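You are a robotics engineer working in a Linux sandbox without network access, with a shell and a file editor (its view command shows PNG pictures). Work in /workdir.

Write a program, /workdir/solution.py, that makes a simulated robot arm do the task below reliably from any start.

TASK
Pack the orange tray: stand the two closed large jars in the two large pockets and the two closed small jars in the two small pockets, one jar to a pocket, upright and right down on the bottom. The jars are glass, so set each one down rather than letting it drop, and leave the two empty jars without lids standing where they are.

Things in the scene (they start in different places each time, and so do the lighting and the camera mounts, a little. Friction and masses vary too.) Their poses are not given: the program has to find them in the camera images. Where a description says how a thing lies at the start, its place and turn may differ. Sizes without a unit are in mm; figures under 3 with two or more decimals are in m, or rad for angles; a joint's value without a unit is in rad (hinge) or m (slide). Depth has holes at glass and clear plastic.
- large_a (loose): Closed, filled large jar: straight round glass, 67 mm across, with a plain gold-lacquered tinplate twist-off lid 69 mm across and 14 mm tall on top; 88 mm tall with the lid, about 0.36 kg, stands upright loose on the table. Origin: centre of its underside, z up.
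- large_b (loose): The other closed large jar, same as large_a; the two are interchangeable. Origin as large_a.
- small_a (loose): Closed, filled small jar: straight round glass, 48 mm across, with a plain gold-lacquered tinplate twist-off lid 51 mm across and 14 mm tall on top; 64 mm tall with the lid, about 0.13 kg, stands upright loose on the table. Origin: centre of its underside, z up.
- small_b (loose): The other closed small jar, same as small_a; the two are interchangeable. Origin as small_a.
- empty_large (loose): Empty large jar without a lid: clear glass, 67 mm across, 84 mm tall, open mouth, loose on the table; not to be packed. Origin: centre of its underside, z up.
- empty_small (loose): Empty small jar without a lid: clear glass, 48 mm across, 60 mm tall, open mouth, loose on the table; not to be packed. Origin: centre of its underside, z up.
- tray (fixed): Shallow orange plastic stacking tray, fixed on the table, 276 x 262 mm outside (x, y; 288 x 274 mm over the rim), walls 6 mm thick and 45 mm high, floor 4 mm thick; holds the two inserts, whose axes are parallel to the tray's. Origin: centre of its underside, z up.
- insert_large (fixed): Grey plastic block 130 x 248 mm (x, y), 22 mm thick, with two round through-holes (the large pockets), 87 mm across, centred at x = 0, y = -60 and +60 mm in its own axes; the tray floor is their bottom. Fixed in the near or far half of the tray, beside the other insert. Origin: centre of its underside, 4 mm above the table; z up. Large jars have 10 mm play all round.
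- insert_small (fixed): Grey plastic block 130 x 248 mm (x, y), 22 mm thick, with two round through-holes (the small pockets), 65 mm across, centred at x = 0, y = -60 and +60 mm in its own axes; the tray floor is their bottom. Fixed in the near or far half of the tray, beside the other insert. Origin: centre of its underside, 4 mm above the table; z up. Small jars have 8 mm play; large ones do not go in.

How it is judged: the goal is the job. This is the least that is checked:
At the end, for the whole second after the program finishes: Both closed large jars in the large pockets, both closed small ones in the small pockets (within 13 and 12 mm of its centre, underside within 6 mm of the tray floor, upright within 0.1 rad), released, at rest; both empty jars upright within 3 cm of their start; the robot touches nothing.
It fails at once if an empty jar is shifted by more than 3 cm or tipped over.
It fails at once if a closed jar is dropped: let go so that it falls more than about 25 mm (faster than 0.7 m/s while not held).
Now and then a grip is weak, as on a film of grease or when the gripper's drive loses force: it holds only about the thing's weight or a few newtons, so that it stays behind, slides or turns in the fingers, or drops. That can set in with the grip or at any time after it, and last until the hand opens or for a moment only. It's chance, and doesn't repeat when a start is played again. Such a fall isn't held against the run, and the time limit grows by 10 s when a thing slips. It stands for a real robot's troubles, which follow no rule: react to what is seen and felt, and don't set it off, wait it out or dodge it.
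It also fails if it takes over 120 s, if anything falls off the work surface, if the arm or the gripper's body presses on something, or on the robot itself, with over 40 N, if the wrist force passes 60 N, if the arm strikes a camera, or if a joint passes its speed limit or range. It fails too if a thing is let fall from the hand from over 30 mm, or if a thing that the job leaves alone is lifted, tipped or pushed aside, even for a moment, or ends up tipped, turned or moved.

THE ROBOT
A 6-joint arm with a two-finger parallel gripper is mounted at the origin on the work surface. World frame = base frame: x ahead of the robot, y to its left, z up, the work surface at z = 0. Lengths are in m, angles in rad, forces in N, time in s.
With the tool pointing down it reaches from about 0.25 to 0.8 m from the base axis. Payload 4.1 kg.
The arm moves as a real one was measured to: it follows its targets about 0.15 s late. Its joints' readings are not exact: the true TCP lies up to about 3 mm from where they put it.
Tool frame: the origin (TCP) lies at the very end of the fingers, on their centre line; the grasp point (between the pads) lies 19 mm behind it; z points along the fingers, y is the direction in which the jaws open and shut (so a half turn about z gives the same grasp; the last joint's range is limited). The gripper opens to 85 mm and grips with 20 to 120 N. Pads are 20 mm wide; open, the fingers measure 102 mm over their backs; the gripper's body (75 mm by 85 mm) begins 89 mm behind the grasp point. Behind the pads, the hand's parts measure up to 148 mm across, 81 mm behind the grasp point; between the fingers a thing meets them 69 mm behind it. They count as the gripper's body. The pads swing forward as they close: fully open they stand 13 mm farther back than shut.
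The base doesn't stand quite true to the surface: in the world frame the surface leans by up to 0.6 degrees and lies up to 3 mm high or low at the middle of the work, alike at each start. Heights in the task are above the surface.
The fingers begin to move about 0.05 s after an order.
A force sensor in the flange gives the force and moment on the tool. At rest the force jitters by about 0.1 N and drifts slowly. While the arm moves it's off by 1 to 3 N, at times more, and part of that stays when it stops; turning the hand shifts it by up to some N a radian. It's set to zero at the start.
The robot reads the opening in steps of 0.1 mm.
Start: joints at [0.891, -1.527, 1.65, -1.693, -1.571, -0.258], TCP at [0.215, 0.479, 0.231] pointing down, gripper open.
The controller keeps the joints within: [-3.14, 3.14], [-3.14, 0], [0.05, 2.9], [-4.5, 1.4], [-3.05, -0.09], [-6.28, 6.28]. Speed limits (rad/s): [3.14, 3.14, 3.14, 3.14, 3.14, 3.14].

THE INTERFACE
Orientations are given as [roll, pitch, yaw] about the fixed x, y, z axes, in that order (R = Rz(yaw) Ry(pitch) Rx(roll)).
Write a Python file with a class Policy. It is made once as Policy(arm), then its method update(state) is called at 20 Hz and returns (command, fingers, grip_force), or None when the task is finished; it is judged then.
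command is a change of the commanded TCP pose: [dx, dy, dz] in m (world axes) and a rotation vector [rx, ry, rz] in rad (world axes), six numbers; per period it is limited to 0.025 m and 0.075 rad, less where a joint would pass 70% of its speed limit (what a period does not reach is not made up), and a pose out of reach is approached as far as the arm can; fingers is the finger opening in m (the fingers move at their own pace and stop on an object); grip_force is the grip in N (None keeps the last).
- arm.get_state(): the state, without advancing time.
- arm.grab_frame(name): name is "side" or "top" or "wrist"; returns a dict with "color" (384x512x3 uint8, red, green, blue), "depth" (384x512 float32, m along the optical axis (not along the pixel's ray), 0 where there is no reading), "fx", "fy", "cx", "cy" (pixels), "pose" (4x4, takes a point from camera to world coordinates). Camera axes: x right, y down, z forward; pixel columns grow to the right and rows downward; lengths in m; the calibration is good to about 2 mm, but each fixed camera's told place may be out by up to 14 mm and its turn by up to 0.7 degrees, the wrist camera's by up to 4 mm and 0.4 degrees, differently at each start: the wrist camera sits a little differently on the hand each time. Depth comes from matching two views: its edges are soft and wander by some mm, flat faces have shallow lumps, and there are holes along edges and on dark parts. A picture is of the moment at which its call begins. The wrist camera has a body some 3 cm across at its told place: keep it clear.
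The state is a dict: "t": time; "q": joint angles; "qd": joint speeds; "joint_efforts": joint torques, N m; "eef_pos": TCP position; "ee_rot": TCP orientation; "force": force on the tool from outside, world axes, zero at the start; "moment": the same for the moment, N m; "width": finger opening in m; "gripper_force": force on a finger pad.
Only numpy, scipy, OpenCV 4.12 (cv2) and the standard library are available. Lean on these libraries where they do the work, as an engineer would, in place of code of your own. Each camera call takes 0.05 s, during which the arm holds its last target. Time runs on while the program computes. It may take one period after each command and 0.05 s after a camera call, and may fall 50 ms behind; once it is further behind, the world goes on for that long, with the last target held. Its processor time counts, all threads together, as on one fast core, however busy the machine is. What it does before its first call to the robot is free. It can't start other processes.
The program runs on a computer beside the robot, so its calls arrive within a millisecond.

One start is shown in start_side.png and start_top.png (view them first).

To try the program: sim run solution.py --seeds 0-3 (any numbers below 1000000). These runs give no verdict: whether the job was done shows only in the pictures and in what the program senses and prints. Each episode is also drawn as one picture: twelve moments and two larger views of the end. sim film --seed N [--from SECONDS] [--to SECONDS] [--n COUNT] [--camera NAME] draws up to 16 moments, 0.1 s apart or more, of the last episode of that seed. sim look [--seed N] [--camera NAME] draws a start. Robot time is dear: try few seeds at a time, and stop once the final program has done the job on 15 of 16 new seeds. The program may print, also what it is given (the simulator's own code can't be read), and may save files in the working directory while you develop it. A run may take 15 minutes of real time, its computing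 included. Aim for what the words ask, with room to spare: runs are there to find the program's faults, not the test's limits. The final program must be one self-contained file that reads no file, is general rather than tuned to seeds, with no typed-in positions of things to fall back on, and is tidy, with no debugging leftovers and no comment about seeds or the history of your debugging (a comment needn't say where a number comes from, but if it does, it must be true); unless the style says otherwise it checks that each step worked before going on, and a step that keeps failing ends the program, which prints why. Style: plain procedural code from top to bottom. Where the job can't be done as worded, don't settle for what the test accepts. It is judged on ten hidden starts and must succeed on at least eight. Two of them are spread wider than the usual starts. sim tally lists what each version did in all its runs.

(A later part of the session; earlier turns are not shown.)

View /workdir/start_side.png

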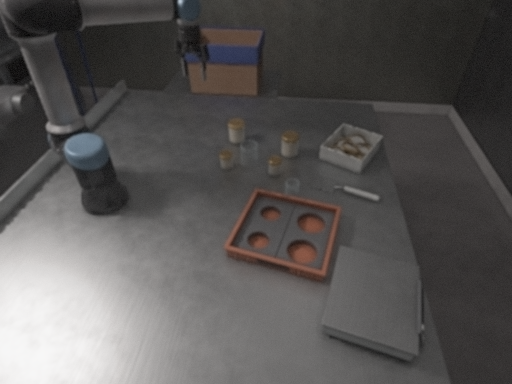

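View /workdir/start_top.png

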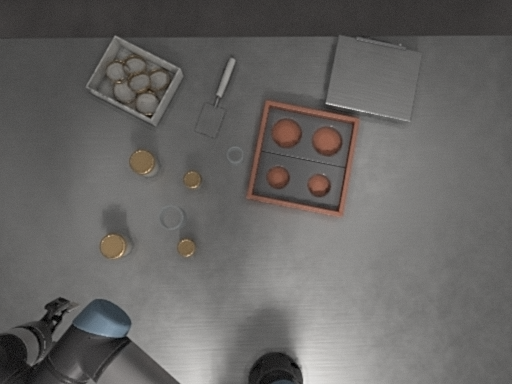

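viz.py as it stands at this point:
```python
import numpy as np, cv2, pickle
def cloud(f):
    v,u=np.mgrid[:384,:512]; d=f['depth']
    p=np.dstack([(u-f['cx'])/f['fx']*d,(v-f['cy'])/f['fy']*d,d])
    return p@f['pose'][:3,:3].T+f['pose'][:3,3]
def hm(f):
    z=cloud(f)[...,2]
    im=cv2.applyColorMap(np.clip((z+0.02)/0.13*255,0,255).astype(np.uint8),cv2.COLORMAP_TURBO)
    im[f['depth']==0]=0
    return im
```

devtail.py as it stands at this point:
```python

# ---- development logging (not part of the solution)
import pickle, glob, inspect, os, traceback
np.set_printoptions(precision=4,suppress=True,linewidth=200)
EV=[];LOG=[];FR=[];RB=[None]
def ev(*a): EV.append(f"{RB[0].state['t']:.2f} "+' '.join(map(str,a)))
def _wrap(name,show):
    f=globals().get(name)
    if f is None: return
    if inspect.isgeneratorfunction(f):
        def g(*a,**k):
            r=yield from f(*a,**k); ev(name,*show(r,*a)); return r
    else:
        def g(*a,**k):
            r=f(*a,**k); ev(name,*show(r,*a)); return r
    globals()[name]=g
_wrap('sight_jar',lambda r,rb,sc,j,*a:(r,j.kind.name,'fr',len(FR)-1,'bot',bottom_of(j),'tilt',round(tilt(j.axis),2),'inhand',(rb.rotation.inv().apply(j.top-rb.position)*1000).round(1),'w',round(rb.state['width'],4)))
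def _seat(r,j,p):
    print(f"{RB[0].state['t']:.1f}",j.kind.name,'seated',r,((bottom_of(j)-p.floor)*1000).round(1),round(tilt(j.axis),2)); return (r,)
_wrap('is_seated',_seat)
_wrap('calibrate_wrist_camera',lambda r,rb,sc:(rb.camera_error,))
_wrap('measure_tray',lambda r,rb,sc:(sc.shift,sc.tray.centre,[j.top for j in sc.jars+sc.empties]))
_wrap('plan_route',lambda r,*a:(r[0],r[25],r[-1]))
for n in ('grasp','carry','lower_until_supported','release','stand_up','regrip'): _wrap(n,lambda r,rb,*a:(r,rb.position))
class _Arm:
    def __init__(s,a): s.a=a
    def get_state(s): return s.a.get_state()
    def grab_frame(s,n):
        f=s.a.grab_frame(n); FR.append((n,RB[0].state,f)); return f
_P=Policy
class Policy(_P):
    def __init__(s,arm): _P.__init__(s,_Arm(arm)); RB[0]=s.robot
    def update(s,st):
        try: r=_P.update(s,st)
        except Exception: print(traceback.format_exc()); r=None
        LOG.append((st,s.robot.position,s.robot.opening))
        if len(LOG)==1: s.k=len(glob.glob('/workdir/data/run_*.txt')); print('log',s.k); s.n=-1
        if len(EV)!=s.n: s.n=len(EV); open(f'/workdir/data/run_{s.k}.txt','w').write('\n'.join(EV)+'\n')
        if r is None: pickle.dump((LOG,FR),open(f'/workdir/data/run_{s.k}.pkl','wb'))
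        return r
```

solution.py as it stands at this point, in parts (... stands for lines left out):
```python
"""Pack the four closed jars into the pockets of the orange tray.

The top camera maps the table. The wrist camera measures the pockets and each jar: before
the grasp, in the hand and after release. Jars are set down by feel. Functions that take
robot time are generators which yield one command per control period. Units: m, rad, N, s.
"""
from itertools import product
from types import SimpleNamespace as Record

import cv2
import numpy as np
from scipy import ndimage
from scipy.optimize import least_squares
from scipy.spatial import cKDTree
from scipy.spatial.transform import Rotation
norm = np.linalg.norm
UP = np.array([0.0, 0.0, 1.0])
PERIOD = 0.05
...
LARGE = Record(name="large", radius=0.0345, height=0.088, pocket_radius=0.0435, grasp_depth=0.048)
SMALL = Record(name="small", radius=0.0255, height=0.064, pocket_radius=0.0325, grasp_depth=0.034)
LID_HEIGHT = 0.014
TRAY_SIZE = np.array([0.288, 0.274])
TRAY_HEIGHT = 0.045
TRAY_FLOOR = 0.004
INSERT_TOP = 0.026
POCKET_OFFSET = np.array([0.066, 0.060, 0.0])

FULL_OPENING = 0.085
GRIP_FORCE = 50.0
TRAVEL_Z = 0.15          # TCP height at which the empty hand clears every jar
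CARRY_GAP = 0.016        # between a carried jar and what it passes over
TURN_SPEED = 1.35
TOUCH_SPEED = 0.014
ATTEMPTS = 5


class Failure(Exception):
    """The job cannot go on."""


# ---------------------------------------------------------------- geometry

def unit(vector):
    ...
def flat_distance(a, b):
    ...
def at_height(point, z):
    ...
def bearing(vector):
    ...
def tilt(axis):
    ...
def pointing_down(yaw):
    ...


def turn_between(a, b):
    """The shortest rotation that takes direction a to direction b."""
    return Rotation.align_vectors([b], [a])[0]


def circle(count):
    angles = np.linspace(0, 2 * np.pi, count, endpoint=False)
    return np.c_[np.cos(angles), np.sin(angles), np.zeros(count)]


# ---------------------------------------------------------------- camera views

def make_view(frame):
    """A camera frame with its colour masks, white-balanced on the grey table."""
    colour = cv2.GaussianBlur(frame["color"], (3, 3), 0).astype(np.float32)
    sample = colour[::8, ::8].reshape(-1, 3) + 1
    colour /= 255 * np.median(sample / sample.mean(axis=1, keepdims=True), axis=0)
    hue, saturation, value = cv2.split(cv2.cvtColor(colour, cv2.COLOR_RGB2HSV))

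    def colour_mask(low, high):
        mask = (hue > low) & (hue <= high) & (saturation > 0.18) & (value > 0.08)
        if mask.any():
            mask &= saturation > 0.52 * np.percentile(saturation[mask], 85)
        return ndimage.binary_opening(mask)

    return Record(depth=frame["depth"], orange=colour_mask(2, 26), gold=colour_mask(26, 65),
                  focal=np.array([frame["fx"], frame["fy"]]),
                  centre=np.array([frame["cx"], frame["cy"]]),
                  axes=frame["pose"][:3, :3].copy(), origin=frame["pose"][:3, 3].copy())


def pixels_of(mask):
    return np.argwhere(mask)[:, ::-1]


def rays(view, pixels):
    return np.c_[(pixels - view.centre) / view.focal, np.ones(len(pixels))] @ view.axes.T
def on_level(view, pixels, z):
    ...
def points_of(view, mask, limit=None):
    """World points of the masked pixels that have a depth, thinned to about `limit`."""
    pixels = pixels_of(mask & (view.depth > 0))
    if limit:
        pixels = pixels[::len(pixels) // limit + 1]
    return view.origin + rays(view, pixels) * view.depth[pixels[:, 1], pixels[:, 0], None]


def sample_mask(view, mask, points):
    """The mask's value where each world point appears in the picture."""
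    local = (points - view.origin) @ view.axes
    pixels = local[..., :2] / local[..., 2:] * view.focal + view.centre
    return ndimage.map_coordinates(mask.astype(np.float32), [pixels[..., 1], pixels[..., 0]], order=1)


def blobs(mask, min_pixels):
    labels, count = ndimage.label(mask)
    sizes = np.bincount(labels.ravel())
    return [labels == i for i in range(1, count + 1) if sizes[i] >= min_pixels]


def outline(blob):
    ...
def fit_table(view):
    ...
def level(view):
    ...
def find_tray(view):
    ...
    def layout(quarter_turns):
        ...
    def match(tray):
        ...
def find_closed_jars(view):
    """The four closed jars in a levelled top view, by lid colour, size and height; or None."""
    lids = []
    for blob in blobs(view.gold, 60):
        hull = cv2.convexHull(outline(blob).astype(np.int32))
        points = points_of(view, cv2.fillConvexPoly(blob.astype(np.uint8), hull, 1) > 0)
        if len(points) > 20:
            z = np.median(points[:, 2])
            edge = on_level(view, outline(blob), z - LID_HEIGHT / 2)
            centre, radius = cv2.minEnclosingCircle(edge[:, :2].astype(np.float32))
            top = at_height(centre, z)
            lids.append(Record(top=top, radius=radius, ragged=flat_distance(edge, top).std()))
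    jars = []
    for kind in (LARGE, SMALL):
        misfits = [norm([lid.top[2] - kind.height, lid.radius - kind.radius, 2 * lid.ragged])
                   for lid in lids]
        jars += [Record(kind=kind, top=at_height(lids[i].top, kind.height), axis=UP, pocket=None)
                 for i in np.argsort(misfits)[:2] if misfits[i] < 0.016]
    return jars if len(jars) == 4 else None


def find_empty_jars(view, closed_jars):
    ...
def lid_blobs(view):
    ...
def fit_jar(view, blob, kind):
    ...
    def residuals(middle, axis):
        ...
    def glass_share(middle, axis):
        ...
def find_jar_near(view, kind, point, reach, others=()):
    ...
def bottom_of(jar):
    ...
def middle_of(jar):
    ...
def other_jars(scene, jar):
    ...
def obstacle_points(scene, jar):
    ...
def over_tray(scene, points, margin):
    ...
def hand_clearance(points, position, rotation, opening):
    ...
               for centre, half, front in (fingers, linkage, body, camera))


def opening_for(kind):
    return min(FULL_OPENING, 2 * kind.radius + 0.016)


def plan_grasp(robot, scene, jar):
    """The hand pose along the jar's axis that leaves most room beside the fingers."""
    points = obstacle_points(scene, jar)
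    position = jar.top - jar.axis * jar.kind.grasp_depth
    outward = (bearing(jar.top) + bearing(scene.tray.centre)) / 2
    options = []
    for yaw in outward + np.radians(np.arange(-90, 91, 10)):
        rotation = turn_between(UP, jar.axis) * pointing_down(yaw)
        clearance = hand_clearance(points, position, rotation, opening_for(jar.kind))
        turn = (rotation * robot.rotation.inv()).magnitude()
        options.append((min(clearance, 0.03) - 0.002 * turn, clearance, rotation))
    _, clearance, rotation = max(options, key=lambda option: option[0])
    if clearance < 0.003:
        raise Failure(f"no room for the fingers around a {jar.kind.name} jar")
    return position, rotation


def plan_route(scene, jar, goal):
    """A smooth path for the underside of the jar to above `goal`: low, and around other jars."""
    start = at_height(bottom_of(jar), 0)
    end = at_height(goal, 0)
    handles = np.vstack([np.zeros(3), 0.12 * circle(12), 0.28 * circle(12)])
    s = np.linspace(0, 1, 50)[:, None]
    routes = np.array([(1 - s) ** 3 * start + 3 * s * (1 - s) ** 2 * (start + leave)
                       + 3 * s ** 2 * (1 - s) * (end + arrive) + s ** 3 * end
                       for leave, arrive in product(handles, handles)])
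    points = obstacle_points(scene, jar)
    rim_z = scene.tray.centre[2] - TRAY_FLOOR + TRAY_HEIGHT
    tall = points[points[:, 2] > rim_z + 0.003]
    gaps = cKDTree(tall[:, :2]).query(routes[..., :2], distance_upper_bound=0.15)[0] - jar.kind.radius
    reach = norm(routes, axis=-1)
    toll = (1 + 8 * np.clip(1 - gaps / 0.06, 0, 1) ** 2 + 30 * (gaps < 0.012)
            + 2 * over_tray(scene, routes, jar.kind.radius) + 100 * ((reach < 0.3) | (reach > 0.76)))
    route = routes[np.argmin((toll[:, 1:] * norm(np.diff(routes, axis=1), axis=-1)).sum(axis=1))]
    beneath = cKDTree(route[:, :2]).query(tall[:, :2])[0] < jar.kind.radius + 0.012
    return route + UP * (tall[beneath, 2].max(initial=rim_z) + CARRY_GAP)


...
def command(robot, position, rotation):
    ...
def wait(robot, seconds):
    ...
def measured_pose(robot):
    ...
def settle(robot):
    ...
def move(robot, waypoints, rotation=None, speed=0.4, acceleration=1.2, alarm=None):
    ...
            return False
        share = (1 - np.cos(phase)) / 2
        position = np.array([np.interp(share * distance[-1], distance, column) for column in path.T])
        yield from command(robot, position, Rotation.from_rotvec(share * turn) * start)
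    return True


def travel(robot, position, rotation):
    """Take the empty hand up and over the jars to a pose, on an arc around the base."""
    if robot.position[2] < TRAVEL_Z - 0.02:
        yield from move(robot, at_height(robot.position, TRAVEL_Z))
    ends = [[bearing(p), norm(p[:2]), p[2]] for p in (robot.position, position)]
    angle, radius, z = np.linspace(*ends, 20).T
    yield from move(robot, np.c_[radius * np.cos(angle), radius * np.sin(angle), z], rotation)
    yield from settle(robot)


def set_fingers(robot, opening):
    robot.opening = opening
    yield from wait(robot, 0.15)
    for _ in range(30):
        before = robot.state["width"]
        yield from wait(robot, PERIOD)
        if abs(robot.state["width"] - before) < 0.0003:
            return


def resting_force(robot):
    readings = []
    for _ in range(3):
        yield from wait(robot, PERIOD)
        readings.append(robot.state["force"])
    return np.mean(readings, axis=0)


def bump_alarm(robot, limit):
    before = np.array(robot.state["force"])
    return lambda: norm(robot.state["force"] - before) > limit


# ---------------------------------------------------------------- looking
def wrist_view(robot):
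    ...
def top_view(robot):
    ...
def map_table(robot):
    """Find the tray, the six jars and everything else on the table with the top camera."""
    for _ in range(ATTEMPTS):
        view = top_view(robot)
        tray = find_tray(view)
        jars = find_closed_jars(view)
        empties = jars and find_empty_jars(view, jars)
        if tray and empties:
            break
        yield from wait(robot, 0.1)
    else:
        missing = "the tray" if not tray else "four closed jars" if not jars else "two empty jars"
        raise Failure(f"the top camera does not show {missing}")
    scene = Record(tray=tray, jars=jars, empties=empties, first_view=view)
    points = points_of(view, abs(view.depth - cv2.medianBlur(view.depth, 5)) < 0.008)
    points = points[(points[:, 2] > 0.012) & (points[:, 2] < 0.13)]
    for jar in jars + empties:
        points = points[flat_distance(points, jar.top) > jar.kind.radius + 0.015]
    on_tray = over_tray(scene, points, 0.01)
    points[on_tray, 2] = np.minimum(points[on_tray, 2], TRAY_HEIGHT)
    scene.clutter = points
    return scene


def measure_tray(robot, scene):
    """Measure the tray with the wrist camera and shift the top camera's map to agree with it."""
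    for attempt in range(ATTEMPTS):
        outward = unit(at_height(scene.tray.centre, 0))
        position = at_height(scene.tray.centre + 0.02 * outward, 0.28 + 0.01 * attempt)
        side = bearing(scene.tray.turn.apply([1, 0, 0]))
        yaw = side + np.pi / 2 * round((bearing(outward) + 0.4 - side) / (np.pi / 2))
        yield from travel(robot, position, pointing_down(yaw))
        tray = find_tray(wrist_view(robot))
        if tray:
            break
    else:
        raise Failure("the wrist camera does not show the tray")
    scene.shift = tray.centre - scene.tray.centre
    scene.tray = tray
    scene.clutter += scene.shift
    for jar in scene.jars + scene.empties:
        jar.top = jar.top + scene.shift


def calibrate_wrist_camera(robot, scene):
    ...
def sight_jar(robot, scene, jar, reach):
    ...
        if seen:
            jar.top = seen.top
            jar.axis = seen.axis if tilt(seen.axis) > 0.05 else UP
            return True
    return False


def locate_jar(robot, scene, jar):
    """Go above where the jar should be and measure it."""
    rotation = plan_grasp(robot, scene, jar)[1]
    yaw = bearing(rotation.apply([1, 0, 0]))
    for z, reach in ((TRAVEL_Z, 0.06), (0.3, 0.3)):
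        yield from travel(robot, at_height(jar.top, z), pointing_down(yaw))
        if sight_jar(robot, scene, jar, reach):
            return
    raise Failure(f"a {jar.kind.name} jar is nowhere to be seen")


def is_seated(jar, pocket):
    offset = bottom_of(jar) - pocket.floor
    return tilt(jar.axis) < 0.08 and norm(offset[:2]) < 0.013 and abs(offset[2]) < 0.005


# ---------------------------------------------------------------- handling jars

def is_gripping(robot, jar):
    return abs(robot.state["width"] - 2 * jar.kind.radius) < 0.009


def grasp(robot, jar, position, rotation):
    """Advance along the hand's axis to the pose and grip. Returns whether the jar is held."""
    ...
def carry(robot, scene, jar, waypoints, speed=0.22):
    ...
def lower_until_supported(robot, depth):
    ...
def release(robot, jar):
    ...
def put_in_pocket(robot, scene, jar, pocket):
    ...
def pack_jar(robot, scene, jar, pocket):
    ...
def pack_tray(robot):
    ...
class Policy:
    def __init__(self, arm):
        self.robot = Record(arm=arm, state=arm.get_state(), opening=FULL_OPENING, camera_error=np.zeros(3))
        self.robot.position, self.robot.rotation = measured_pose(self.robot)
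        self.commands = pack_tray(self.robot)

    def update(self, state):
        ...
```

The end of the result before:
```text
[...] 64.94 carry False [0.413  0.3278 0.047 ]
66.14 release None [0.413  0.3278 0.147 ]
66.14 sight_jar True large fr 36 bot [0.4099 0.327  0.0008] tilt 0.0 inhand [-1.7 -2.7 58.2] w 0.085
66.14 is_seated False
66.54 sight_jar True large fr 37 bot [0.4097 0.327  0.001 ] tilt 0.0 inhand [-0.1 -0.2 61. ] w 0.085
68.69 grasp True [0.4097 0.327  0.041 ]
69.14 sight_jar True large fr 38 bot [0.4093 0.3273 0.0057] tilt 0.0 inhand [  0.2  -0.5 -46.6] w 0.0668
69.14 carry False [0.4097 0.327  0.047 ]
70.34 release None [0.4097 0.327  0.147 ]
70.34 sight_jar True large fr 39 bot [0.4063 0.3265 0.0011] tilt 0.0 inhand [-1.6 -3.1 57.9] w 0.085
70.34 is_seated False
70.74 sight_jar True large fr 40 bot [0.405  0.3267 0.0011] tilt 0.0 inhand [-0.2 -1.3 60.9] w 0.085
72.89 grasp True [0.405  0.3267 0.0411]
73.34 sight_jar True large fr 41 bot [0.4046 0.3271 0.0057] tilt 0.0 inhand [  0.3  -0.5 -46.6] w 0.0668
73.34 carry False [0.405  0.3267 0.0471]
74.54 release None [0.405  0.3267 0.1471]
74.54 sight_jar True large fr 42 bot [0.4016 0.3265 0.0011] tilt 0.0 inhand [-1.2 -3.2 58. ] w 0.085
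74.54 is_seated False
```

```bash
cd /workdir; cat > tr.py <<'E'
import pickle,sys,numpy as np
np.set_printoptions(precision=4,suppress=True,linewidth=200)
L,F=pickle.load(open(f'data/run_{sys.argv[1]}.pkl','rb'))
for s,p,o in L:
    if float(sys.argv[2])<=s['t']<=float(sys.argv[3]): print(round(s['t'],2),s['eef_pos'],round(p[2],4),s['force'].round(1),s['moment'].round(2),round(s['width'],4),round(s['gripper_force'],1))
E
cat > fr.py <<'E'
from viz import *; import sys
L,F=pickle.load(open(f'data/run_{sys.argv[1]}.pkl','rb'))
t=[np.vstack([F[int(i)][2]['color'][...,::-1],hm(F[int(i)][2])]) for i in sys.argv[2:]]
cv2.imwrite('m.png',np.hstack(t))
E
python3 tr.py 0 27.7 28.5; echo; python3 tr.py 0 36.5 37.4; python3 fr.py 0 3 7 17 19
python3 -c "
import numpy as np
q=[0.8909, -1.5271,  1.6496]
print('wrist2 to tcp',0.1625-0.425*np.sin(q[1])-0.3922*np.sin(q[1]+q[2])-0.2312)"
```

View /workdir/m.png

View /workdir/pics/film_6_2.png

```text
27.74 [0.5842 0.1238 0.0403] 0.0396 [-0.9 -0.4  0.5] [-0.01 -0.   -0.01] 0.085 0.0
27.79 [0.5842 0.1238 0.0399] 0.0396 [-0.8 -0.9  0.6] [ 0.   -0.01 -0.02] 0.085 0.0
27.84 [0.5843 0.1238 0.0397] 0.0396 [-1.2 -0.8  0.2] [-0.02 -0.   -0.02] 0.085 0.0
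27.89 [0.5843 0.1238 0.0397] 0.0396 [-0.8 -1.   0.5] [-0.01 -0.02 -0.02] 0.079 0.0
27.94 [0.5843 0.1238 0.0396] 0.0396 [-1.1 -0.9  0.2] [-0.01 -0.01 -0.02] 0.0717 0.0
27.99 [0.5849 0.1239 0.0403] 0.0396 [ 0.2 -0.4  6.3] [ 0.12 -0.28 -0.04] 0.0668 57.7
28.04 [0.5849 0.1239 0.0402] 0.0404 [-0.4 -1.2  7.2] [ 0.22 -0.07 -0.02] 0.0668 57.8
28.09 [0.5849 0.1239 0.0402] 0.0426 [-0.4 -0.8  6.8] [ 0.23 -0.09 -0.  ] 0.0668 57.8
28.14 [0.5848 0.1239 0.0403] 0.0456 [ 0.2 -0.8  3. ] [ 0.17 -0.27 -0.03] 0.0668 57.3
28.19 [0.5843 0.1238 0.0405] 0.0486 [-1.  -1.1 -4.6] [-0.01  0.02 -0.01] 0.0668 56.7
28.24 [0.5839 0.1238 0.0415] 0.0507 [-1.  -1.  -4.6] [-0.    0.04 -0.02] 0.0668 56.7
28.29 [0.5839 0.1238 0.0435] 0.0516 [-1.2 -1.3 -4.5] [ 0.01  0.02 -0.02] 0.0668 56.7
28.34 [0.584  0.1238 0.0458] 0.0516 [-0.9 -1.3 -3.8] [ 0.01  0.01 -0.01] 0.0668 56.7
28.39 [0.5841 0.1239 0.048 ] 0.0516 [-0.9 -1.  -3.6] [ 0.01 -0.01 -0.02] 0.0668 56.7
28.44 [0.5841 0.1238 0.0495] 0.0516 [-0.8 -0.9 -4.2] [ 0.01 -0.   -0.02] 0.0668 56.7
28.49 [0.5841 0.1239 0.0503] 0.0516 [-1.1 -0.7 -4.3] [ 0.01 -0.01 -0.02] 0.0668 56.7

36.54 [ 0.5037 -0.3871  0.0478] 0.0455 [-1.3 -1.2 -3.1] [ 0.    0.01 -0.02] 0.0668 56.7
36.59 [ 0.5037 -0.3871  0.0471] 0.0448 [-0.8 -1.1 -3.6] [-0.    0.01 -0.02] 0.0668 56.7
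36.64 [ 0.5037 -0.3871  0.0464] 0.0441 [-1.2 -1.3 -3.8] [-0.    0.01 -0.03] 0.0668 56.7
36.69 [ 0.5037 -0.3871  0.0457] 0.0434 [-1.5 -1.  -3.3] [-0.02  0.   -0.02] 0.0668 56.7
36.74 [ 0.5037 -0.3871  0.045 ] 0.0427 [-1.2 -1.  -3.2] [-0.01  0.01 -0.01] 0.0668 56.7
36.79 [ 0.5037 -0.3871  0.0443] 0.042 [-0.6 -0.6 -3.7] [-0.01  0.01 -0.01] 0.0668 56.7
36.84 [ 0.5038 -0.3872  0.0439] 0.0434 [-2.4  0.8  7.5] [0.81 0.49 0.01] 0.0668 57.9
36.89 [ 0.5041 -0.3874  0.0438] 0.0434 [-3.2  1.2 13.9] [1.29 0.78 0.02] 0.0668 58.6
36.94 [ 0.5042 -0.3875  0.0438] 0.0434 [-2.6  1.1 11.8] [1.2  0.69 0.01] 0.0668 58.4
36.99 [ 0.5039 -0.3873  0.0434] 0.0434 [-1.2 -0.6  0.3] [ 0.01  0.02 -0.02] 0.0728 0.0
37.04 [ 0.5039 -0.3873  0.0433] 0.0434 [-1.1 -0.9  0.7] [ 0.01  0.01 -0.02] 0.0802 0.0
37.09 [ 0.5039 -0.3873  0.0434] 0.0434 [-0.8 -1.1  0.5] [-0.01 -0.   -0.02] 0.0848 0.0
37.14 [ 0.5039 -0.3873  0.0434] 0.0449 [-1.  -0.7  0.3] [-0.01  0.   -0.02] 0.085 0.0
37.19 [ 0.5039 -0.3873  0.0434] 0.0492 [-0.9 -1.1  0.5] [-0.01  0.01 -0.01] 0.085 0.0
37.24 [ 0.5039 -0.3873  0.0437] 0.056 [-1.  -0.8 -0.1] [-0.01  0.   -0.02] 0.085 0.0
37.29 [ 0.5038 -0.3872  0.0449] 0.065 [-0.9 -1.2 -0.5] [-0.   -0.   -0.02] 0.085 0.0
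37.34 [ 0.5037 -0.3872  0.0477] 0.0757 [-0.9 -0.1 -1.2] [ 0.01 -0.   -0.03] 0.085 0.0
37.39 [ 0.5037 -0.3872  0.0526] 0.0874 [-1.4  0.1 -1.4] [ 0.    0.   -0.02] 0.085 0.0
wrist2 to tcp 0.3079698948177553
```

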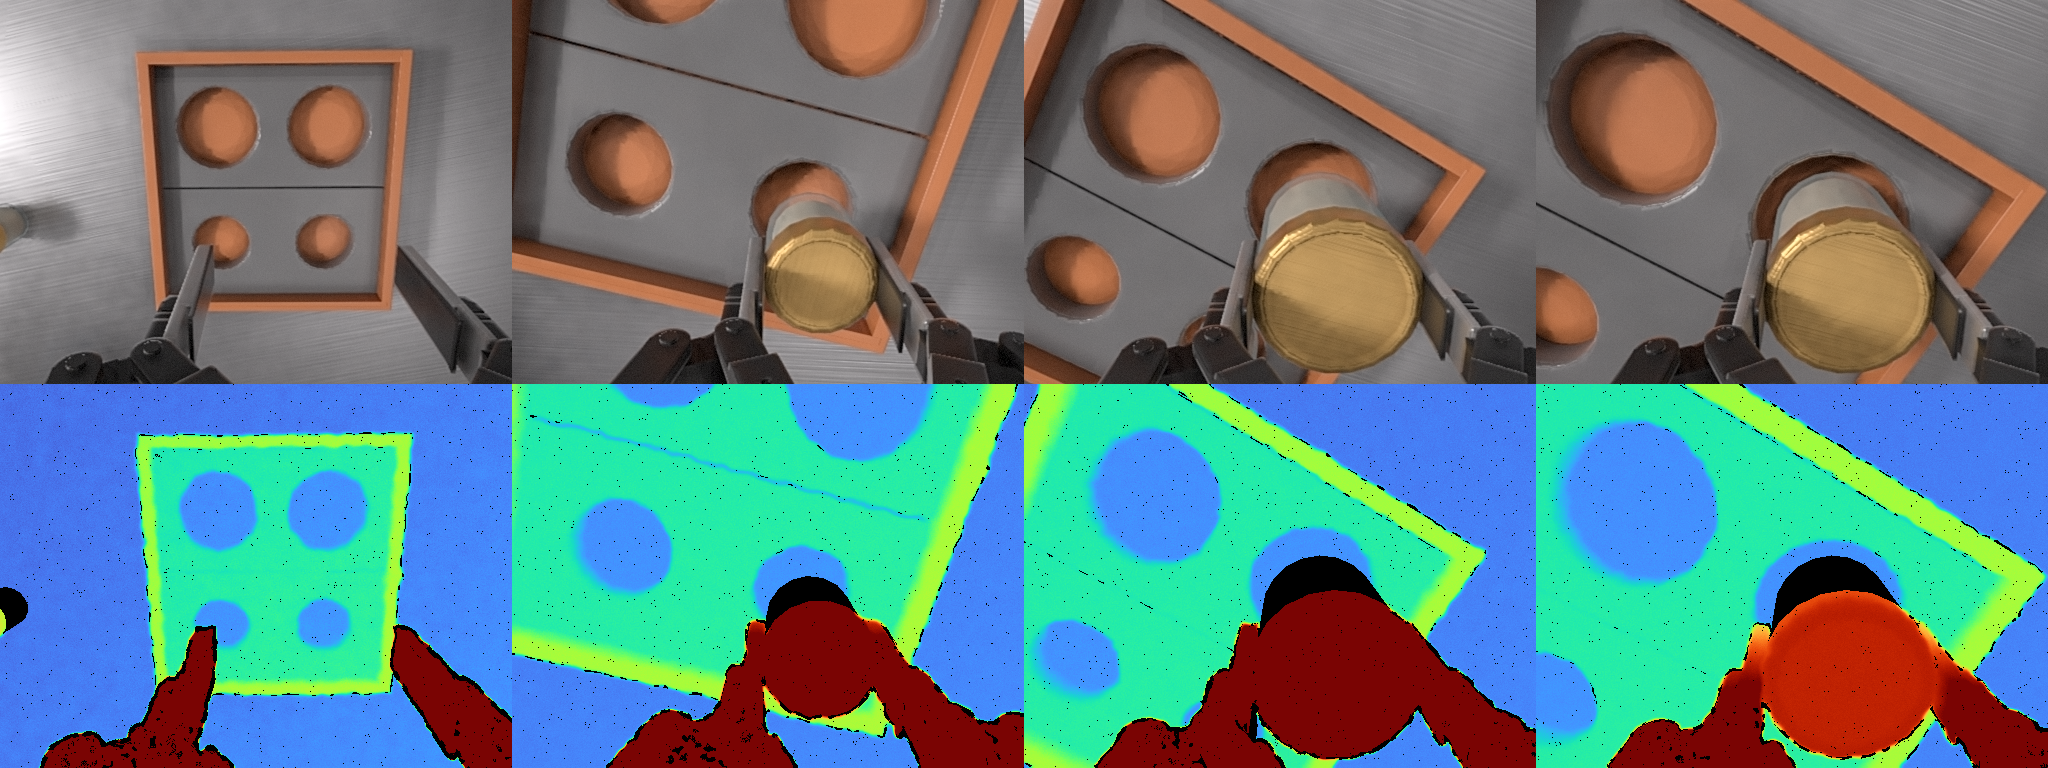

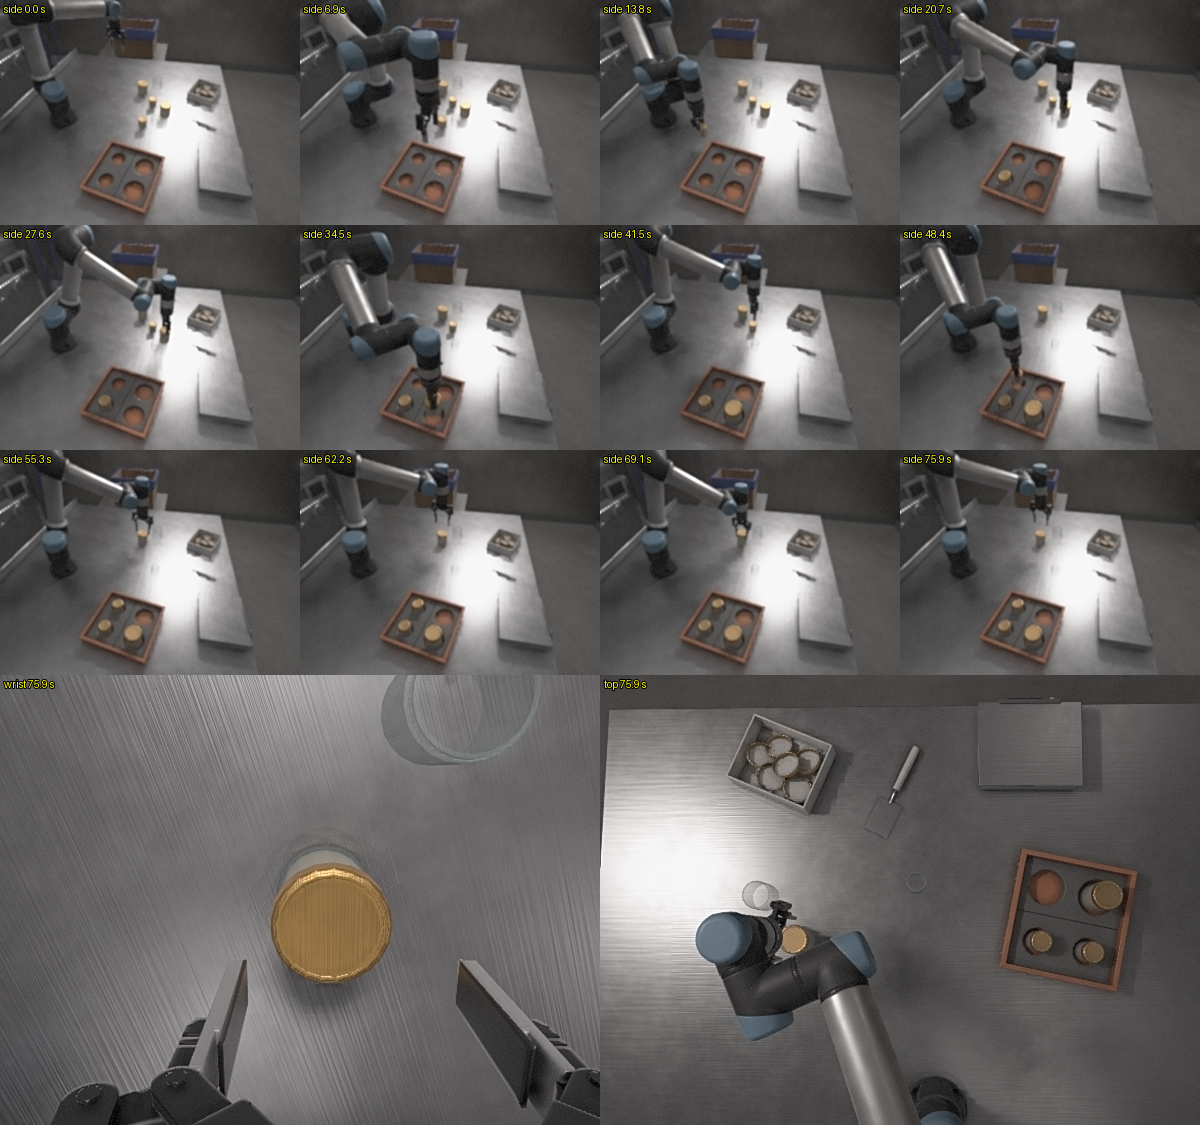

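```bash
cd /workdir; python3 - <<'E'
s=open('part1.py').read()+open('part2.py').read()
def between(a,b,new):
    global s
    i=s.index(a); j=s.index(b,i); s=s[:i]+new+s[j:]
s=s.replace('''TURN_SPEED = 1.35
TOUCH_SPEED = 0.014
''','''TURN_SPEED = 1.35
TOUCH_SPEED = 0.012
TOPPLED = 0.85           # a jar tilted further than this is stood up before it is packed
WRIST_LENGTH = 0.31      # from the TCP back to the wrist's centre
''').replace('ATTEMPTS = 5','ATTEMPTS = 6')
between('def sample_mask','def blobs','''def project(view, points):
    local = (points - view.origin) @ view.axes
    return local[..., :2] / local[..., 2:] * view.focal + view.centre


def sample_mask(view, mask, points):
    """The mask's value where each world point appears in the picture."""
    pixels = project(view, points)
    return ndimage.map_coordinates(mask.astype(np.float32), [pixels[..., 1], pixels[..., 0]], order=1)


''')
between('def make_view','    colour = cv2.Gauss','''def depth_view(frame):
    return Record(depth=frame["depth"], focal=np.array([frame["fx"], frame["fy"]]),
                  centre=np.array([frame["cx"], frame["cy"]]),
                  axes=frame["pose"][:3, :3].copy(), origin=frame["pose"][:3, 3].copy())


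def make_view(frame):
    """A camera frame with its colour masks, white-balanced on the grey table."""
''')
between('    return Record(depth=frame["depth"], orange','def pixels_of','''    view = depth_view(frame)
    view.orange, view.gold = colour_mask(2, 26), colour_mask(26, 65)
    return view


''')
s=s.replace('''    colour /= 255 * np.median(sample / sample.mean(axis=1, keepdims=True), axis=0)
''','''    tints = sample / sample.mean(axis=1, keepdims=True)
    colour /= 255 * np.median(tints[tints.std(axis=1) <= np.percentile(tints.std(axis=1), 70)], axis=0)
''')
between('def plan_grasp','def plan_route','''def within_reach(position, rotation):
    wrist = position - WRIST_LENGTH * rotation.apply(UP)
    return 0.25 < norm(wrist[:2]) < 0.81


def roomiest_pose(robot, scene, jar, poses):
    """Of the hand poses, one with ample room around the hand and little way to go."""
    points = obstacle_points(scene, jar)
    options = [Record(pose=(position, rotation),
                      room=hand_clearance(points, position, rotation, opening_for(jar.kind)),
                      way=(rotation * robot.rotation.inv()).magnitude() + 10 * norm(position - robot.position))
               for position, rotation in poses if within_reach(position, rotation)]
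    options = [option for option in options if option.room > 0.002]
    if not options:
        raise Failure(f"no room for the hand at a {jar.kind.name} jar")
    return max(options, key=lambda option: min(option.room, 0.03) - 0.002 * option.way).pose


def plan_top_grasp(robot, scene, jar):
    """A hand pose over the lid, along the jar's axis."""
    position = jar.top - jar.axis * jar.kind.grasp_depth
    outward = (bearing(jar.top) + bearing(scene.tray.centre)) / 2
    return roomiest_pose(robot, scene, jar, [(position, turn_between(UP, jar.axis) * pointing_down(yaw))
                                             for yaw in outward + np.radians(np.arange(-90, 91, 10))])


def plan_side_grasp(robot, scene, jar):
    """A hand pose across a toppled jar, slanted so that it also clears the table once upright."""
    across = unit(np.cross(jar.axis, UP))
    square = Rotation.from_matrix(np.c_[jar.axis, across, np.cross(jar.axis, across)])
    rotations = [square * Rotation.from_euler("XY", [roll, -slant])
                 for roll, slant in product((0, 0.2, -0.2), (0.55, 0.75))]
    return roomiest_pose(robot, scene, jar, [(middle_of(jar) + rotation.apply(0.018 * UP), rotation)
                                             for rotation in rotations])


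def free_spots(scene, jar):
    """Places on the bare table for this jar, the nearest well-placed ones first."""
    x, y = np.mgrid[-20:21, -20:21].reshape(2, -1) * 0.02
    spots = np.c_[x, y, np.zeros_like(x)] + at_height(bottom_of(jar), scene.tray.centre[2] - TRAY_FLOOR)
    gaps = cKDTree(obstacle_points(scene, jar)[:, :2]).query(spots[:, :2])[0] - jar.kind.radius
    cost = (flat_distance(spots, bottom_of(jar)) + 10 * np.maximum(0.04 - gaps, 0)
            + 3 * np.maximum(abs(norm(spots, axis=1) - 0.49) - 0.15, 0) + over_tray(scene, spots, 0.04))
    return spots[np.argsort(cost)]


def plan_standing_up(robot, scene, jar):
    """A hand pose that holds the gripped, toppled jar upright on the bare table."""
    upright = turn_between(jar.axis, UP)
    poses = []
    for spot, yaw in product(free_spots(scene, jar)[:40:10], np.radians(np.arange(0, 360, 20))):
        turn = Rotation.from_euler("z", yaw) * upright
        # Pointing away from the base would bring the forearm down to the table.
        if (turn * robot.rotation).apply(UP) @ unit(spot) < 0.2:
            poses.append((spot + turn.apply(robot.position - bottom_of(jar)), turn * robot.rotation))
    return roomiest_pose(robot, scene, jar, poses)


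''')
s=s.replace('+ 2 * over_tray(scene, routes, jar.kind.radius)','+ over_tray(scene, routes, jar.kind.radius)')
between('def travel','def set_fingers','''def travel(robot, position, rotation):
    """Take the empty hand up and over the jars to a pose, on an arc around the base."""
    if robot.position[2] < TRAVEL_Z - 0.025:
        yield from move(robot, at_height(robot.position, TRAVEL_Z))
    # Go the long way round if the short way would wind up the last joint.
    yaw = (rotation * robot.rotation.inv()).as_rotvec()[2]
    last_joint = robot.state["q"][5] + bearing(position) - bearing(robot.position) - yaw
    if abs(last_joint) > 3.6:
        half_way = Rotation.from_euler("z", yaw / 2 + np.pi * np.sign(last_joint))
        yield from move(robot, robot.position, half_way * robot.rotation)
    ends = [[bearing(p), norm(p[:2]), p[2]] for p in (robot.position, position)]
    angle, radius, z = np.linspace(*ends, 20).T
    yield from move(robot, np.c_[radius * np.cos(angle), radius * np.sin(angle), z], rotation, speed=0.45)
    yield from settle(robot)


''')
between('def resting_force','def bump_alarm','')
between('    scene = Record(tray=tray','def measure_tray','''    scene = Record(tray=tray, jars=jars, empties=empties, first_view=view)
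    points = points_of(view, abs(view.depth - cv2.medianBlur(view.depth, 5)) < 0.008)
    points = points[(points[:, 2] > 0.012) & (points[:, 2] < 0.13) & (norm(points, axis=1) < 1)][::3]
    for jar in jars + empties:
        points = points[flat_distance(points, jar.top) > jar.kind.radius + 0.015]
    on_tray = over_tray(scene, points, 0.01)
    points[on_tray, 2] = np.minimum(points[on_tray, 2], TRAY_HEIGHT)
    scene.clutter = points
    return scene


''')
between('def locate_jar','def is_seated','''def look_from_above(robot, scene, jar, z, reach):
    """Hold the wrist camera over where the jar should be. Returns whether it was seen."""
    try:
        rotation = plan_top_grasp(robot, scene, jar)[1] if tilt(jar.axis) < TOPPLED else robot.rotation
    except Failure:
        rotation = robot.rotation
    spot = unit(at_height(jar.top, 0)) * np.clip(norm(jar.top[:2]), 0.28, 0.78)
    yield from travel(robot, at_height(spot, z), pointing_down(bearing(rotation.apply([1, 0, 0]))))
    return sight_jar(robot, scene, jar, reach)


def search_table(robot, scene, jar):
    """Move the arm aside and look for the jar's lid with the top camera."""
    yield from travel(robot, *robot.home)
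    view = top_view(robot)
    new_gold = view.gold & ~ndimage.maximum_filter(scene.first_view.gold, 5)
    for blob in sorted(blobs(new_gold, 20), key=np.sum, reverse=True):
        spot = on_level(view, pixels_of(blob), 0.05).mean(axis=0) + scene.shift
        if all(flat_distance(spot, other.top) > other.kind.radius for other in other_jars(scene, jar)):
            jar.top = spot
            return


def locate_jar(robot, scene, jar):
    """Measure the jar from close above; if it is not where it was, search further afield."""
    for _ in range(3):
        if (yield from look_from_above(robot, scene, jar, max(TRAVEL_Z, jar.top[2] + 0.06), 0.08)):
            return
        if not (yield from look_from_above(robot, scene, jar, 0.28, 0.3)):
            yield from search_table(robot, scene, jar)
    raise Failure(f"a {jar.kind.name} jar is nowhere to be seen")


''')
between('def is_gripping','class Policy','''def is_gripping(robot):
    """Whether something keeps the fingers from closing as far as they were told to."""
    return robot.state["width"] > robot.opening + 0.003


def top_in_hand(robot, jar):
    return robot.rotation.inv().apply(jar.top - robot.position)


def slip_alarm(robot, jar):
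    """An alarm for a bump, a changing grip, or the lid sinking in the wrist camera's depth picture."""
    bumped = bump_alarm(robot, 12)
    width = robot.state["width"]
    lid = top_in_hand(robot, jar) + 0.4 * jar.kind.radius * circle(16)
    periods = count(1)

    def lid_has_sunk():
        position, rotation = measured_pose(robot)
        view = depth_view(robot.arm.grab_frame("wrist"))
        points = position + rotation.apply(lid)
        depths = sample_mask(view, view.depth, points)
        return np.median(depths - (points - view.origin) @ view.axes[:, 2]) > SLIP

    return lambda: (bumped() or abs(robot.state["width"] - width) > 0.004
                    or (next(periods) % 8 == 0 and lid_has_sunk()))


def move_jar(robot, scene, jar, waypoints, rotation, alarm=None):
    """Move the hand with the jar in it, then look at the jar. Returns whether it arrived unshifted."""
    top, axis = top_in_hand(robot, jar), robot.rotation.inv().apply(jar.axis)
    arrived = yield from move(robot, waypoints, rotation, speed=0.25, acceleration=0.8, alarm=alarm)
    yield from settle(robot)
    jar.top, jar.axis = robot.position + robot.rotation.apply(top), robot.rotation.apply(axis)
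    expected = bottom_of(jar)
    sight_jar(robot, scene, jar, 0.1)
    return arrived and is_gripping(robot) and norm(bottom_of(jar) - expected) < SLIP


def carry(robot, scene, jar, waypoints):
    """Take the jar's underside through the waypoints, turning the jar upright and watching the grip."""
    turn = turn_between(jar.axis, UP)
    hand_path = waypoints + turn.apply(robot.position - bottom_of(jar))
    return (yield from move_jar(robot, scene, jar, hand_path, turn * robot.rotation, slip_alarm(robot, jar)))


def lower_until_supported(robot, depth):
    """Sink by at most `depth` until something carries the jar. Returns whether it does."""
    hanging = robot.state["force"][2]
    step = TOUCH_SPEED * PERIOD
    for _ in range(int(depth / step)):
        yield from command(robot, robot.position - step * UP, robot.rotation)
        if robot.state["force"][2] - hanging > 3.5:
            yield from command(robot, robot.position + 2 * step * UP, robot.rotation)
            return True
        if not is_gripping(robot):
            break
    return False


def release(robot, jar):
    """Let go and back away along the hand's axis."""
    if is_gripping(robot):
        yield from set_fingers(robot, opening_for(jar.kind))
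    yield from move(robot, robot.position - robot.rotation.apply(0.1 * UP), speed=0.25)
    robot.opening = FULL_OPENING
    yield from settle(robot)


def pick_up(robot, scene, jar, position, rotation):
    """Grip the jar at this hand pose and lift it a little; put it back unless the grip holds."""
    robot.opening = opening_for(jar.kind)
    start = position - rotation.apply((jar.kind.grasp_depth + 0.035) * UP)
    if (rotation * robot.rotation.inv()).magnitude() > 0.2 or flat_distance(start, robot.position) > 0.02:
        yield from travel(robot, at_height(start, robot.position[2]), rotation)
    yield from move(robot, start, rotation)
    if not (yield from move(robot, position, speed=0.12, alarm=bump_alarm(robot, 8))):
        yield from command(robot, *measured_pose(robot))
        return False
    yield from settle(robot)
    yield from set_fingers(robot, 2 * jar.kind.radius - 0.016)
    if not is_gripping(robot):
        return False
    if (yield from move_jar(robot, scene, jar, position + TEST_LIFT * UP, rotation)):
        return True
    if tilt(jar.axis) > TOPPLED and is_gripping(robot):
        return True
    yield from lower_until_supported(robot, TEST_LIFT)
    return False


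def set_down(robot, scene, jar, spot):
    """Lower the held jar from above the spot until it stands there or is out of the fingers."""
    for _ in range(3):
        for height in (INSERT_TOP + 0.004, 0.007):
            if is_gripping(robot):
                yield from carry(robot, scene, jar, spot + height * UP)
        if not is_gripping(robot):
            return
        start_z = robot.position[2]
        gap = bottom_of(jar)[2] - spot[2]
        yield from lower_until_supported(robot, gap + 0.008)
        if gap - (start_z - robot.position[2]) < 0.008:
            return
    raise Failure(f"a {jar.kind.name} jar does not go right down")


def take_to_pocket(robot, scene, jar, pocket):
    """Carry the held jar to its pocket; if it slips short of the tray, stand it on the table."""
    goal = pocket.floor
    for _ in range(ATTEMPTS):
        route = plan_route(scene, jar, goal)
        arrived = (yield from carry(robot, scene, jar, route[0])) and (yield from carry(robot, scene, jar, route))
        if not arrived:
            print(f"A {jar.kind.name} jar slipped or was bumped on the way.")
            if not is_gripping(robot):
                return
            if not over_tray(scene, bottom_of(jar), 0):
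                goal = free_spots(scene, jar)[0]
        if flat_distance(bottom_of(jar), goal) < 0.021:
            yield from set_down(robot, scene, jar, goal)
            return
    raise Failure(f"a {jar.kind.name} jar cannot be carried")


def stand_up(robot, scene, jar):
    """Lift the held, toppled jar clear of the others, turn it upright and stand it on the table."""
    position, rotation = plan_standing_up(robot, scene, jar)
    for pose in ((at_height(robot.position, TRAVEL_Z), robot.rotation),
                 (at_height(position, TRAVEL_Z), rotation), (position + 0.012 * UP, rotation)):
        yield from move_jar(robot, scene, jar, *pose, alarm=lambda: not is_gripping(robot))
        if not is_gripping(robot):
            return
    yield from lower_until_supported(robot, 0.02)


# ---------------------------------------------------------------- the job

def pack_jar(robot, scene, jar):
    for _ in range(ATTEMPTS):
        yield from locate_jar(robot, scene, jar)
        free = [pocket for pocket in scene.tray.pockets if pocket.kind is jar.kind
                and not any(is_seated(other, pocket) for other in other_jars(scene, jar))]
        if any(is_seated(jar, pocket) for pocket in free):
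            return
        if tilt(jar.axis) > TOPPLED:
            if (yield from pick_up(robot, scene, jar, *plan_side_grasp(robot, scene, jar))):
                yield from stand_up(robot, scene, jar)
        elif (yield from pick_up(robot, scene, jar, *plan_top_grasp(robot, scene, jar))):
            # The far pocket goes first, so that later jars need not pass this one.
            yield from take_to_pocket(robot, scene, jar, max(free, key=lambda p: flat_distance(p.floor, jar.start)))
        yield from release(robot, jar)
        if sight_jar(robot, scene, jar, 0.1) and any(is_seated(jar, pocket) for pocket in free):
            return
        print(f"A {jar.kind.name} jar is not in a pocket yet; trying again.")
    raise Failure(f"a {jar.kind.name} jar is not in a pocket after {ATTEMPTS} tries")


def check_result(robot, scene):
    """Move the arm aside and confirm with the top camera that all six jars are where they belong."""
    yield from travel(robot, *robot.home)
    for _ in range(ATTEMPTS):
        view = top_view(robot)
        jars = find_closed_jars(view)
        empties = jars and find_empty_jars(view, jars)
        if empties and all(any(seen.kind is jar.kind and flat_distance(seen.top + scene.shift, jar.top) < 0.012
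                               for seen in jars + empties) for jar in scene.jars + scene.empties):
            return
    raise Failure("the top camera does not confirm where the jars stand")


def pack_tray(robot):
    scene = yield from map_table(robot)
    yield from calibrate_wrist_camera(robot, scene)
    yield from measure_tray(robot, scene)
    for jar in sorted(scene.jars, key=lambda jar: flat_distance(jar.top, scene.tray.centre)):
        yield from pack_jar(robot, scene, jar)
    yield from check_result(robot, scene)
    print("All four closed jars stand in their pockets; the empty jars are where they were.")


''')
s=s.replace('jar.start)))','origin)))').replace('''def pack_jar(robot, scene, jar):
''','''def pack_jar(robot, scene, jar):
    origin = jar.top
''').replace(', pocket=None)',')').replace('import product','import count, product').replace('ATTEMPTS = 6','TEST_LIFT = 0.012\nSLIP = 0.005             # a jar that shifts this far in the fingers is slipping\nATTEMPTS = 6')
s=s.replace('self.robot.position, self.robot.rotation = measured','self.robot.home = self.robot.position, self.robot.rotation = measured')
s=s.replace('def circle(count)','def circle(size)').replace('2 * np.pi, count,','2 * np.pi, size,').replace('np.zeros(count)','np.zeros(size)').replace('labels, count =','labels, total =').replace('count + 1','total + 1')
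open('solution.py','w').write(s)
d=open('devtail.py').read()
d=d.replace('''    print(f"{RB[0].state['t']:.1f}",j.kind.name,'seated',r,((bottom_of(j)-p.floor)*1000).round(1),round(tilt(j.axis),2)); return (r,)
_wrap('is_seated',_seat)''','''    if r and not hasattr(j,'told'): j.told=1; print(f"{RB[0].state['t']:.1f}",j.kind.name,((bottom_of(j)-p.floor)*1000).round(1))
    return r
_is=is_seated
def is_seated(j,p): return _seat(_is(j,p),j,p)''').replace("'grasp','carry'","'pick_up','move_jar'")
open('devtail.py','w').write(d)
E
cat solution.py devtail.py > dev.py; sim run dev.py --seeds 1-6
```

```text
seed 1: stopped at 50.88 s: the program stopped with an error, or used up its computing time (50.88 s, 0.17 s of it while the program computed)
  peaks (forces smoothed over 0.04 s; joint_speed as a share of its limit): {'wrist_N': 17.44, 'joint_speed': 0.46}
  printed:
    Traceback (most recent call last):
      File "/workdir/dev.py", line 867, in update
        if r is None: pickle.dump((LOG,FR),open(f'/workdir/data/run_{s.k}.pkl','wb'))
                      ~~~~~~~~~~~^^^^^^^^^^^^^^^^^^^^^^^^^^^^^^^^^^^^^^^^^^^^^^^^^^^^
    OSError: [Errno 27] File too large
    log 4
    15.8 small [-0.2  0.6 -0.6]
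    26.9 large [ 2.1  1.4 -1.1]
    36.9 large [-2.5 -0.5 -0.8]
    48.5 small [-0.4 -2.5 -0.3]
    All four closed jars stand in their pockets; the empty jars are where they were.
seed 2: stopped at 62.38 s: the program stopped with an error, or used up its computing time (62.38 s, 0.12 s of it while the program computed)
  peaks (forces smoothed over 0.04 s; joint_speed as a share of its limit): {'wrist_N': 19.25, 'joint_speed': 0.42}
  printed:
    Traceback (most recent call last):
      File "/workdir/dev.py", line 867, in update
        if r is None: pickle.dump((LOG,FR),open(f'/workdir/data/run_{s.k}.pkl','wb'))
                      ~~~~~~~~~~~^^^^^^^^^^^^^^^^^^^^^^^^^^^^^^^^^^^^^^^^^^^^^^^^^^^^
    OSError: [Errno 27] File too large
    log 3
    17.7 small [-0.5 -0.5 -0.7]
    31.8 large [ 0.4 -1.  -1.2]
    44.7 small [ 0.7 -0.8 -0.5]
    58.9 large [ 0.6 -0.5 -1.2]
    All four closed jars stand in their pockets; the empty jars are where they were.
seed 3: stopped at 61.08 s: the program stopped with an error, or used up its computing time (61.08 s, 0.13 s of it while the program computed)
  peaks (forces smoothed over 0.04 s; joint_speed as a share of its limit): {'wrist_N': 17.62, 'joint_speed': 0.63}
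  printed:
    Traceback (most recent call last):
      File "/workdir/dev.py", line 867, in update
        if r is None: pickle.dump((LOG,FR),open(f'/workdir/data/run_{s.k}.pkl','wb'))
                      ~~~~~~~~~~~^^^^^^^^^^^^^^^^^^^^^^^^^^^^^^^^^^^^^^^^^^^^^^^^^^^^
    OSError: [Errno 27] File too large
    log 2
    16.7 small [ 0.2  1.2 -0.6]
    A large jar is not in a pocket yet; trying again.
    32.7 large [-0.2  0.1 -1.1]
    44.1 small [ 0.6  0.2 -0.5]
    58.2 large [ 0.1 -0.4 -1.2]
    All four closed jars stand in their pockets; the empty jars are where they were.
seed 4: stopped at 65.49 s: the program stopped with an error, or used up its computing time (65.49 s, 0.24 s of it while the program computed)
  peaks (forces smoothed over 0.04 s; joint_speed as a share of its limit): {'wrist_N': 24.15, 'joint_speed': 0.52}
  printed:
    Traceback (most recent call last):
      File "/workdir/dev.py", line 867, in update
        if r is None: pickle.dump((LOG,FR),open(f'/workdir/data/run_{s.k}.pkl','wb'))
                      ~~~~~~~~~~~^^^^^^^^^^^^^^^^^^^^^^^^^^^^^^^^^^^^^^^^^^^^^^^^^^^^
    OSError: [Errno 27] File too large
    log 5
    25.4 small [-0.1 -1.3 -0.7]
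    37.5 large [ 0.1  1.3 -1.3]
    50.1 small [-1.2 -1.  -0.8]
    62.6 large [ 0.9  1.9 -1.4]
    All four closed jars stand in their pockets; the empty jars are where they were.
seed 5: stopped at 63.08 s: the program stopped with an error, or used up its computing time (63.08 s, 0.23 s of it while the program computed)
  peaks (forces smoothed over 0.04 s; joint_speed as a share of its limit): {'wrist_N': 12.83, 'joint_speed': 0.44}
  printed:
    Traceback (most recent call last):
      File "/workdir/dev.py", line 867, in update
        if r is None: pickle.dump((LOG,FR),open(f'/workdir/data/run_{s.k}.pkl','wb'))
                      ~~~~~~~~~~~^^^^^^^^^^^^^^^^^^^^^^^^^^^^^^^^^^^^^^^^^^^^^^^^^^^^
    OSError: [Errno 27] File too large
    log 6
    18.2 large [ 0.5 -0.4 -1. ]
    30.9 large [ 0.5  0.1 -0.8]
    44.7 small [-0.5 -0.6 -1.4]
    59.8 small [-0.5 -0.2 -1.5]
    All four closed jars stand in their pockets; the empty jars are where they were.
seed 6: stopped at 72.78 s: the program stopped with an error, or used up its computing time (72.78 s, 0.17 s of it while the program computed)
  peaks (forces smoothed over 0.04 s; joint_speed as a share of its limit): {'wrist_N': 17.2, 'joint_speed': 0.48}
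  printed:
    Traceback (most recent call last):
      File "/workdir/dev.py", line 867, in update
        if r is None: pickle.dump((LOG,FR),open(f'/workdir/data/run_{s.k}.pkl','wb'))
                      ~~~~~~~~~~~^^^^^^^^^^^^^^^^^^^^^^^^^^^^^^^^^^^^^^^^^^^^^^^^^^^^
    OSError: [Errno 27] File too large
    log 7
    24.2 large [ 0.9  1.3 -1.2]
    38.7 small [ 0.6  0.7 -1.8]
    54.3 large [ 1.   2.5 -1.2]
    69.3 small [-0.4 -0.6 -1.6]
    All four closed jars stand in their pockets; the empty jars are where they were.
seed 1 drawn, picture: /workdir/pics/film_12_1.png
seed 2 drawn, picture: /workdir/pics/film_12_2.png
seed 3 drawn, picture: /workdir/pics/film_12_3.png
seed 4 drawn, picture: /workdir/pics/film_12_4.png
seed 5 drawn, picture: /workdir/pics/film_12_5.png
seed 6 drawn, picture: /workdir/pics/film_12_6.png
6 run
```

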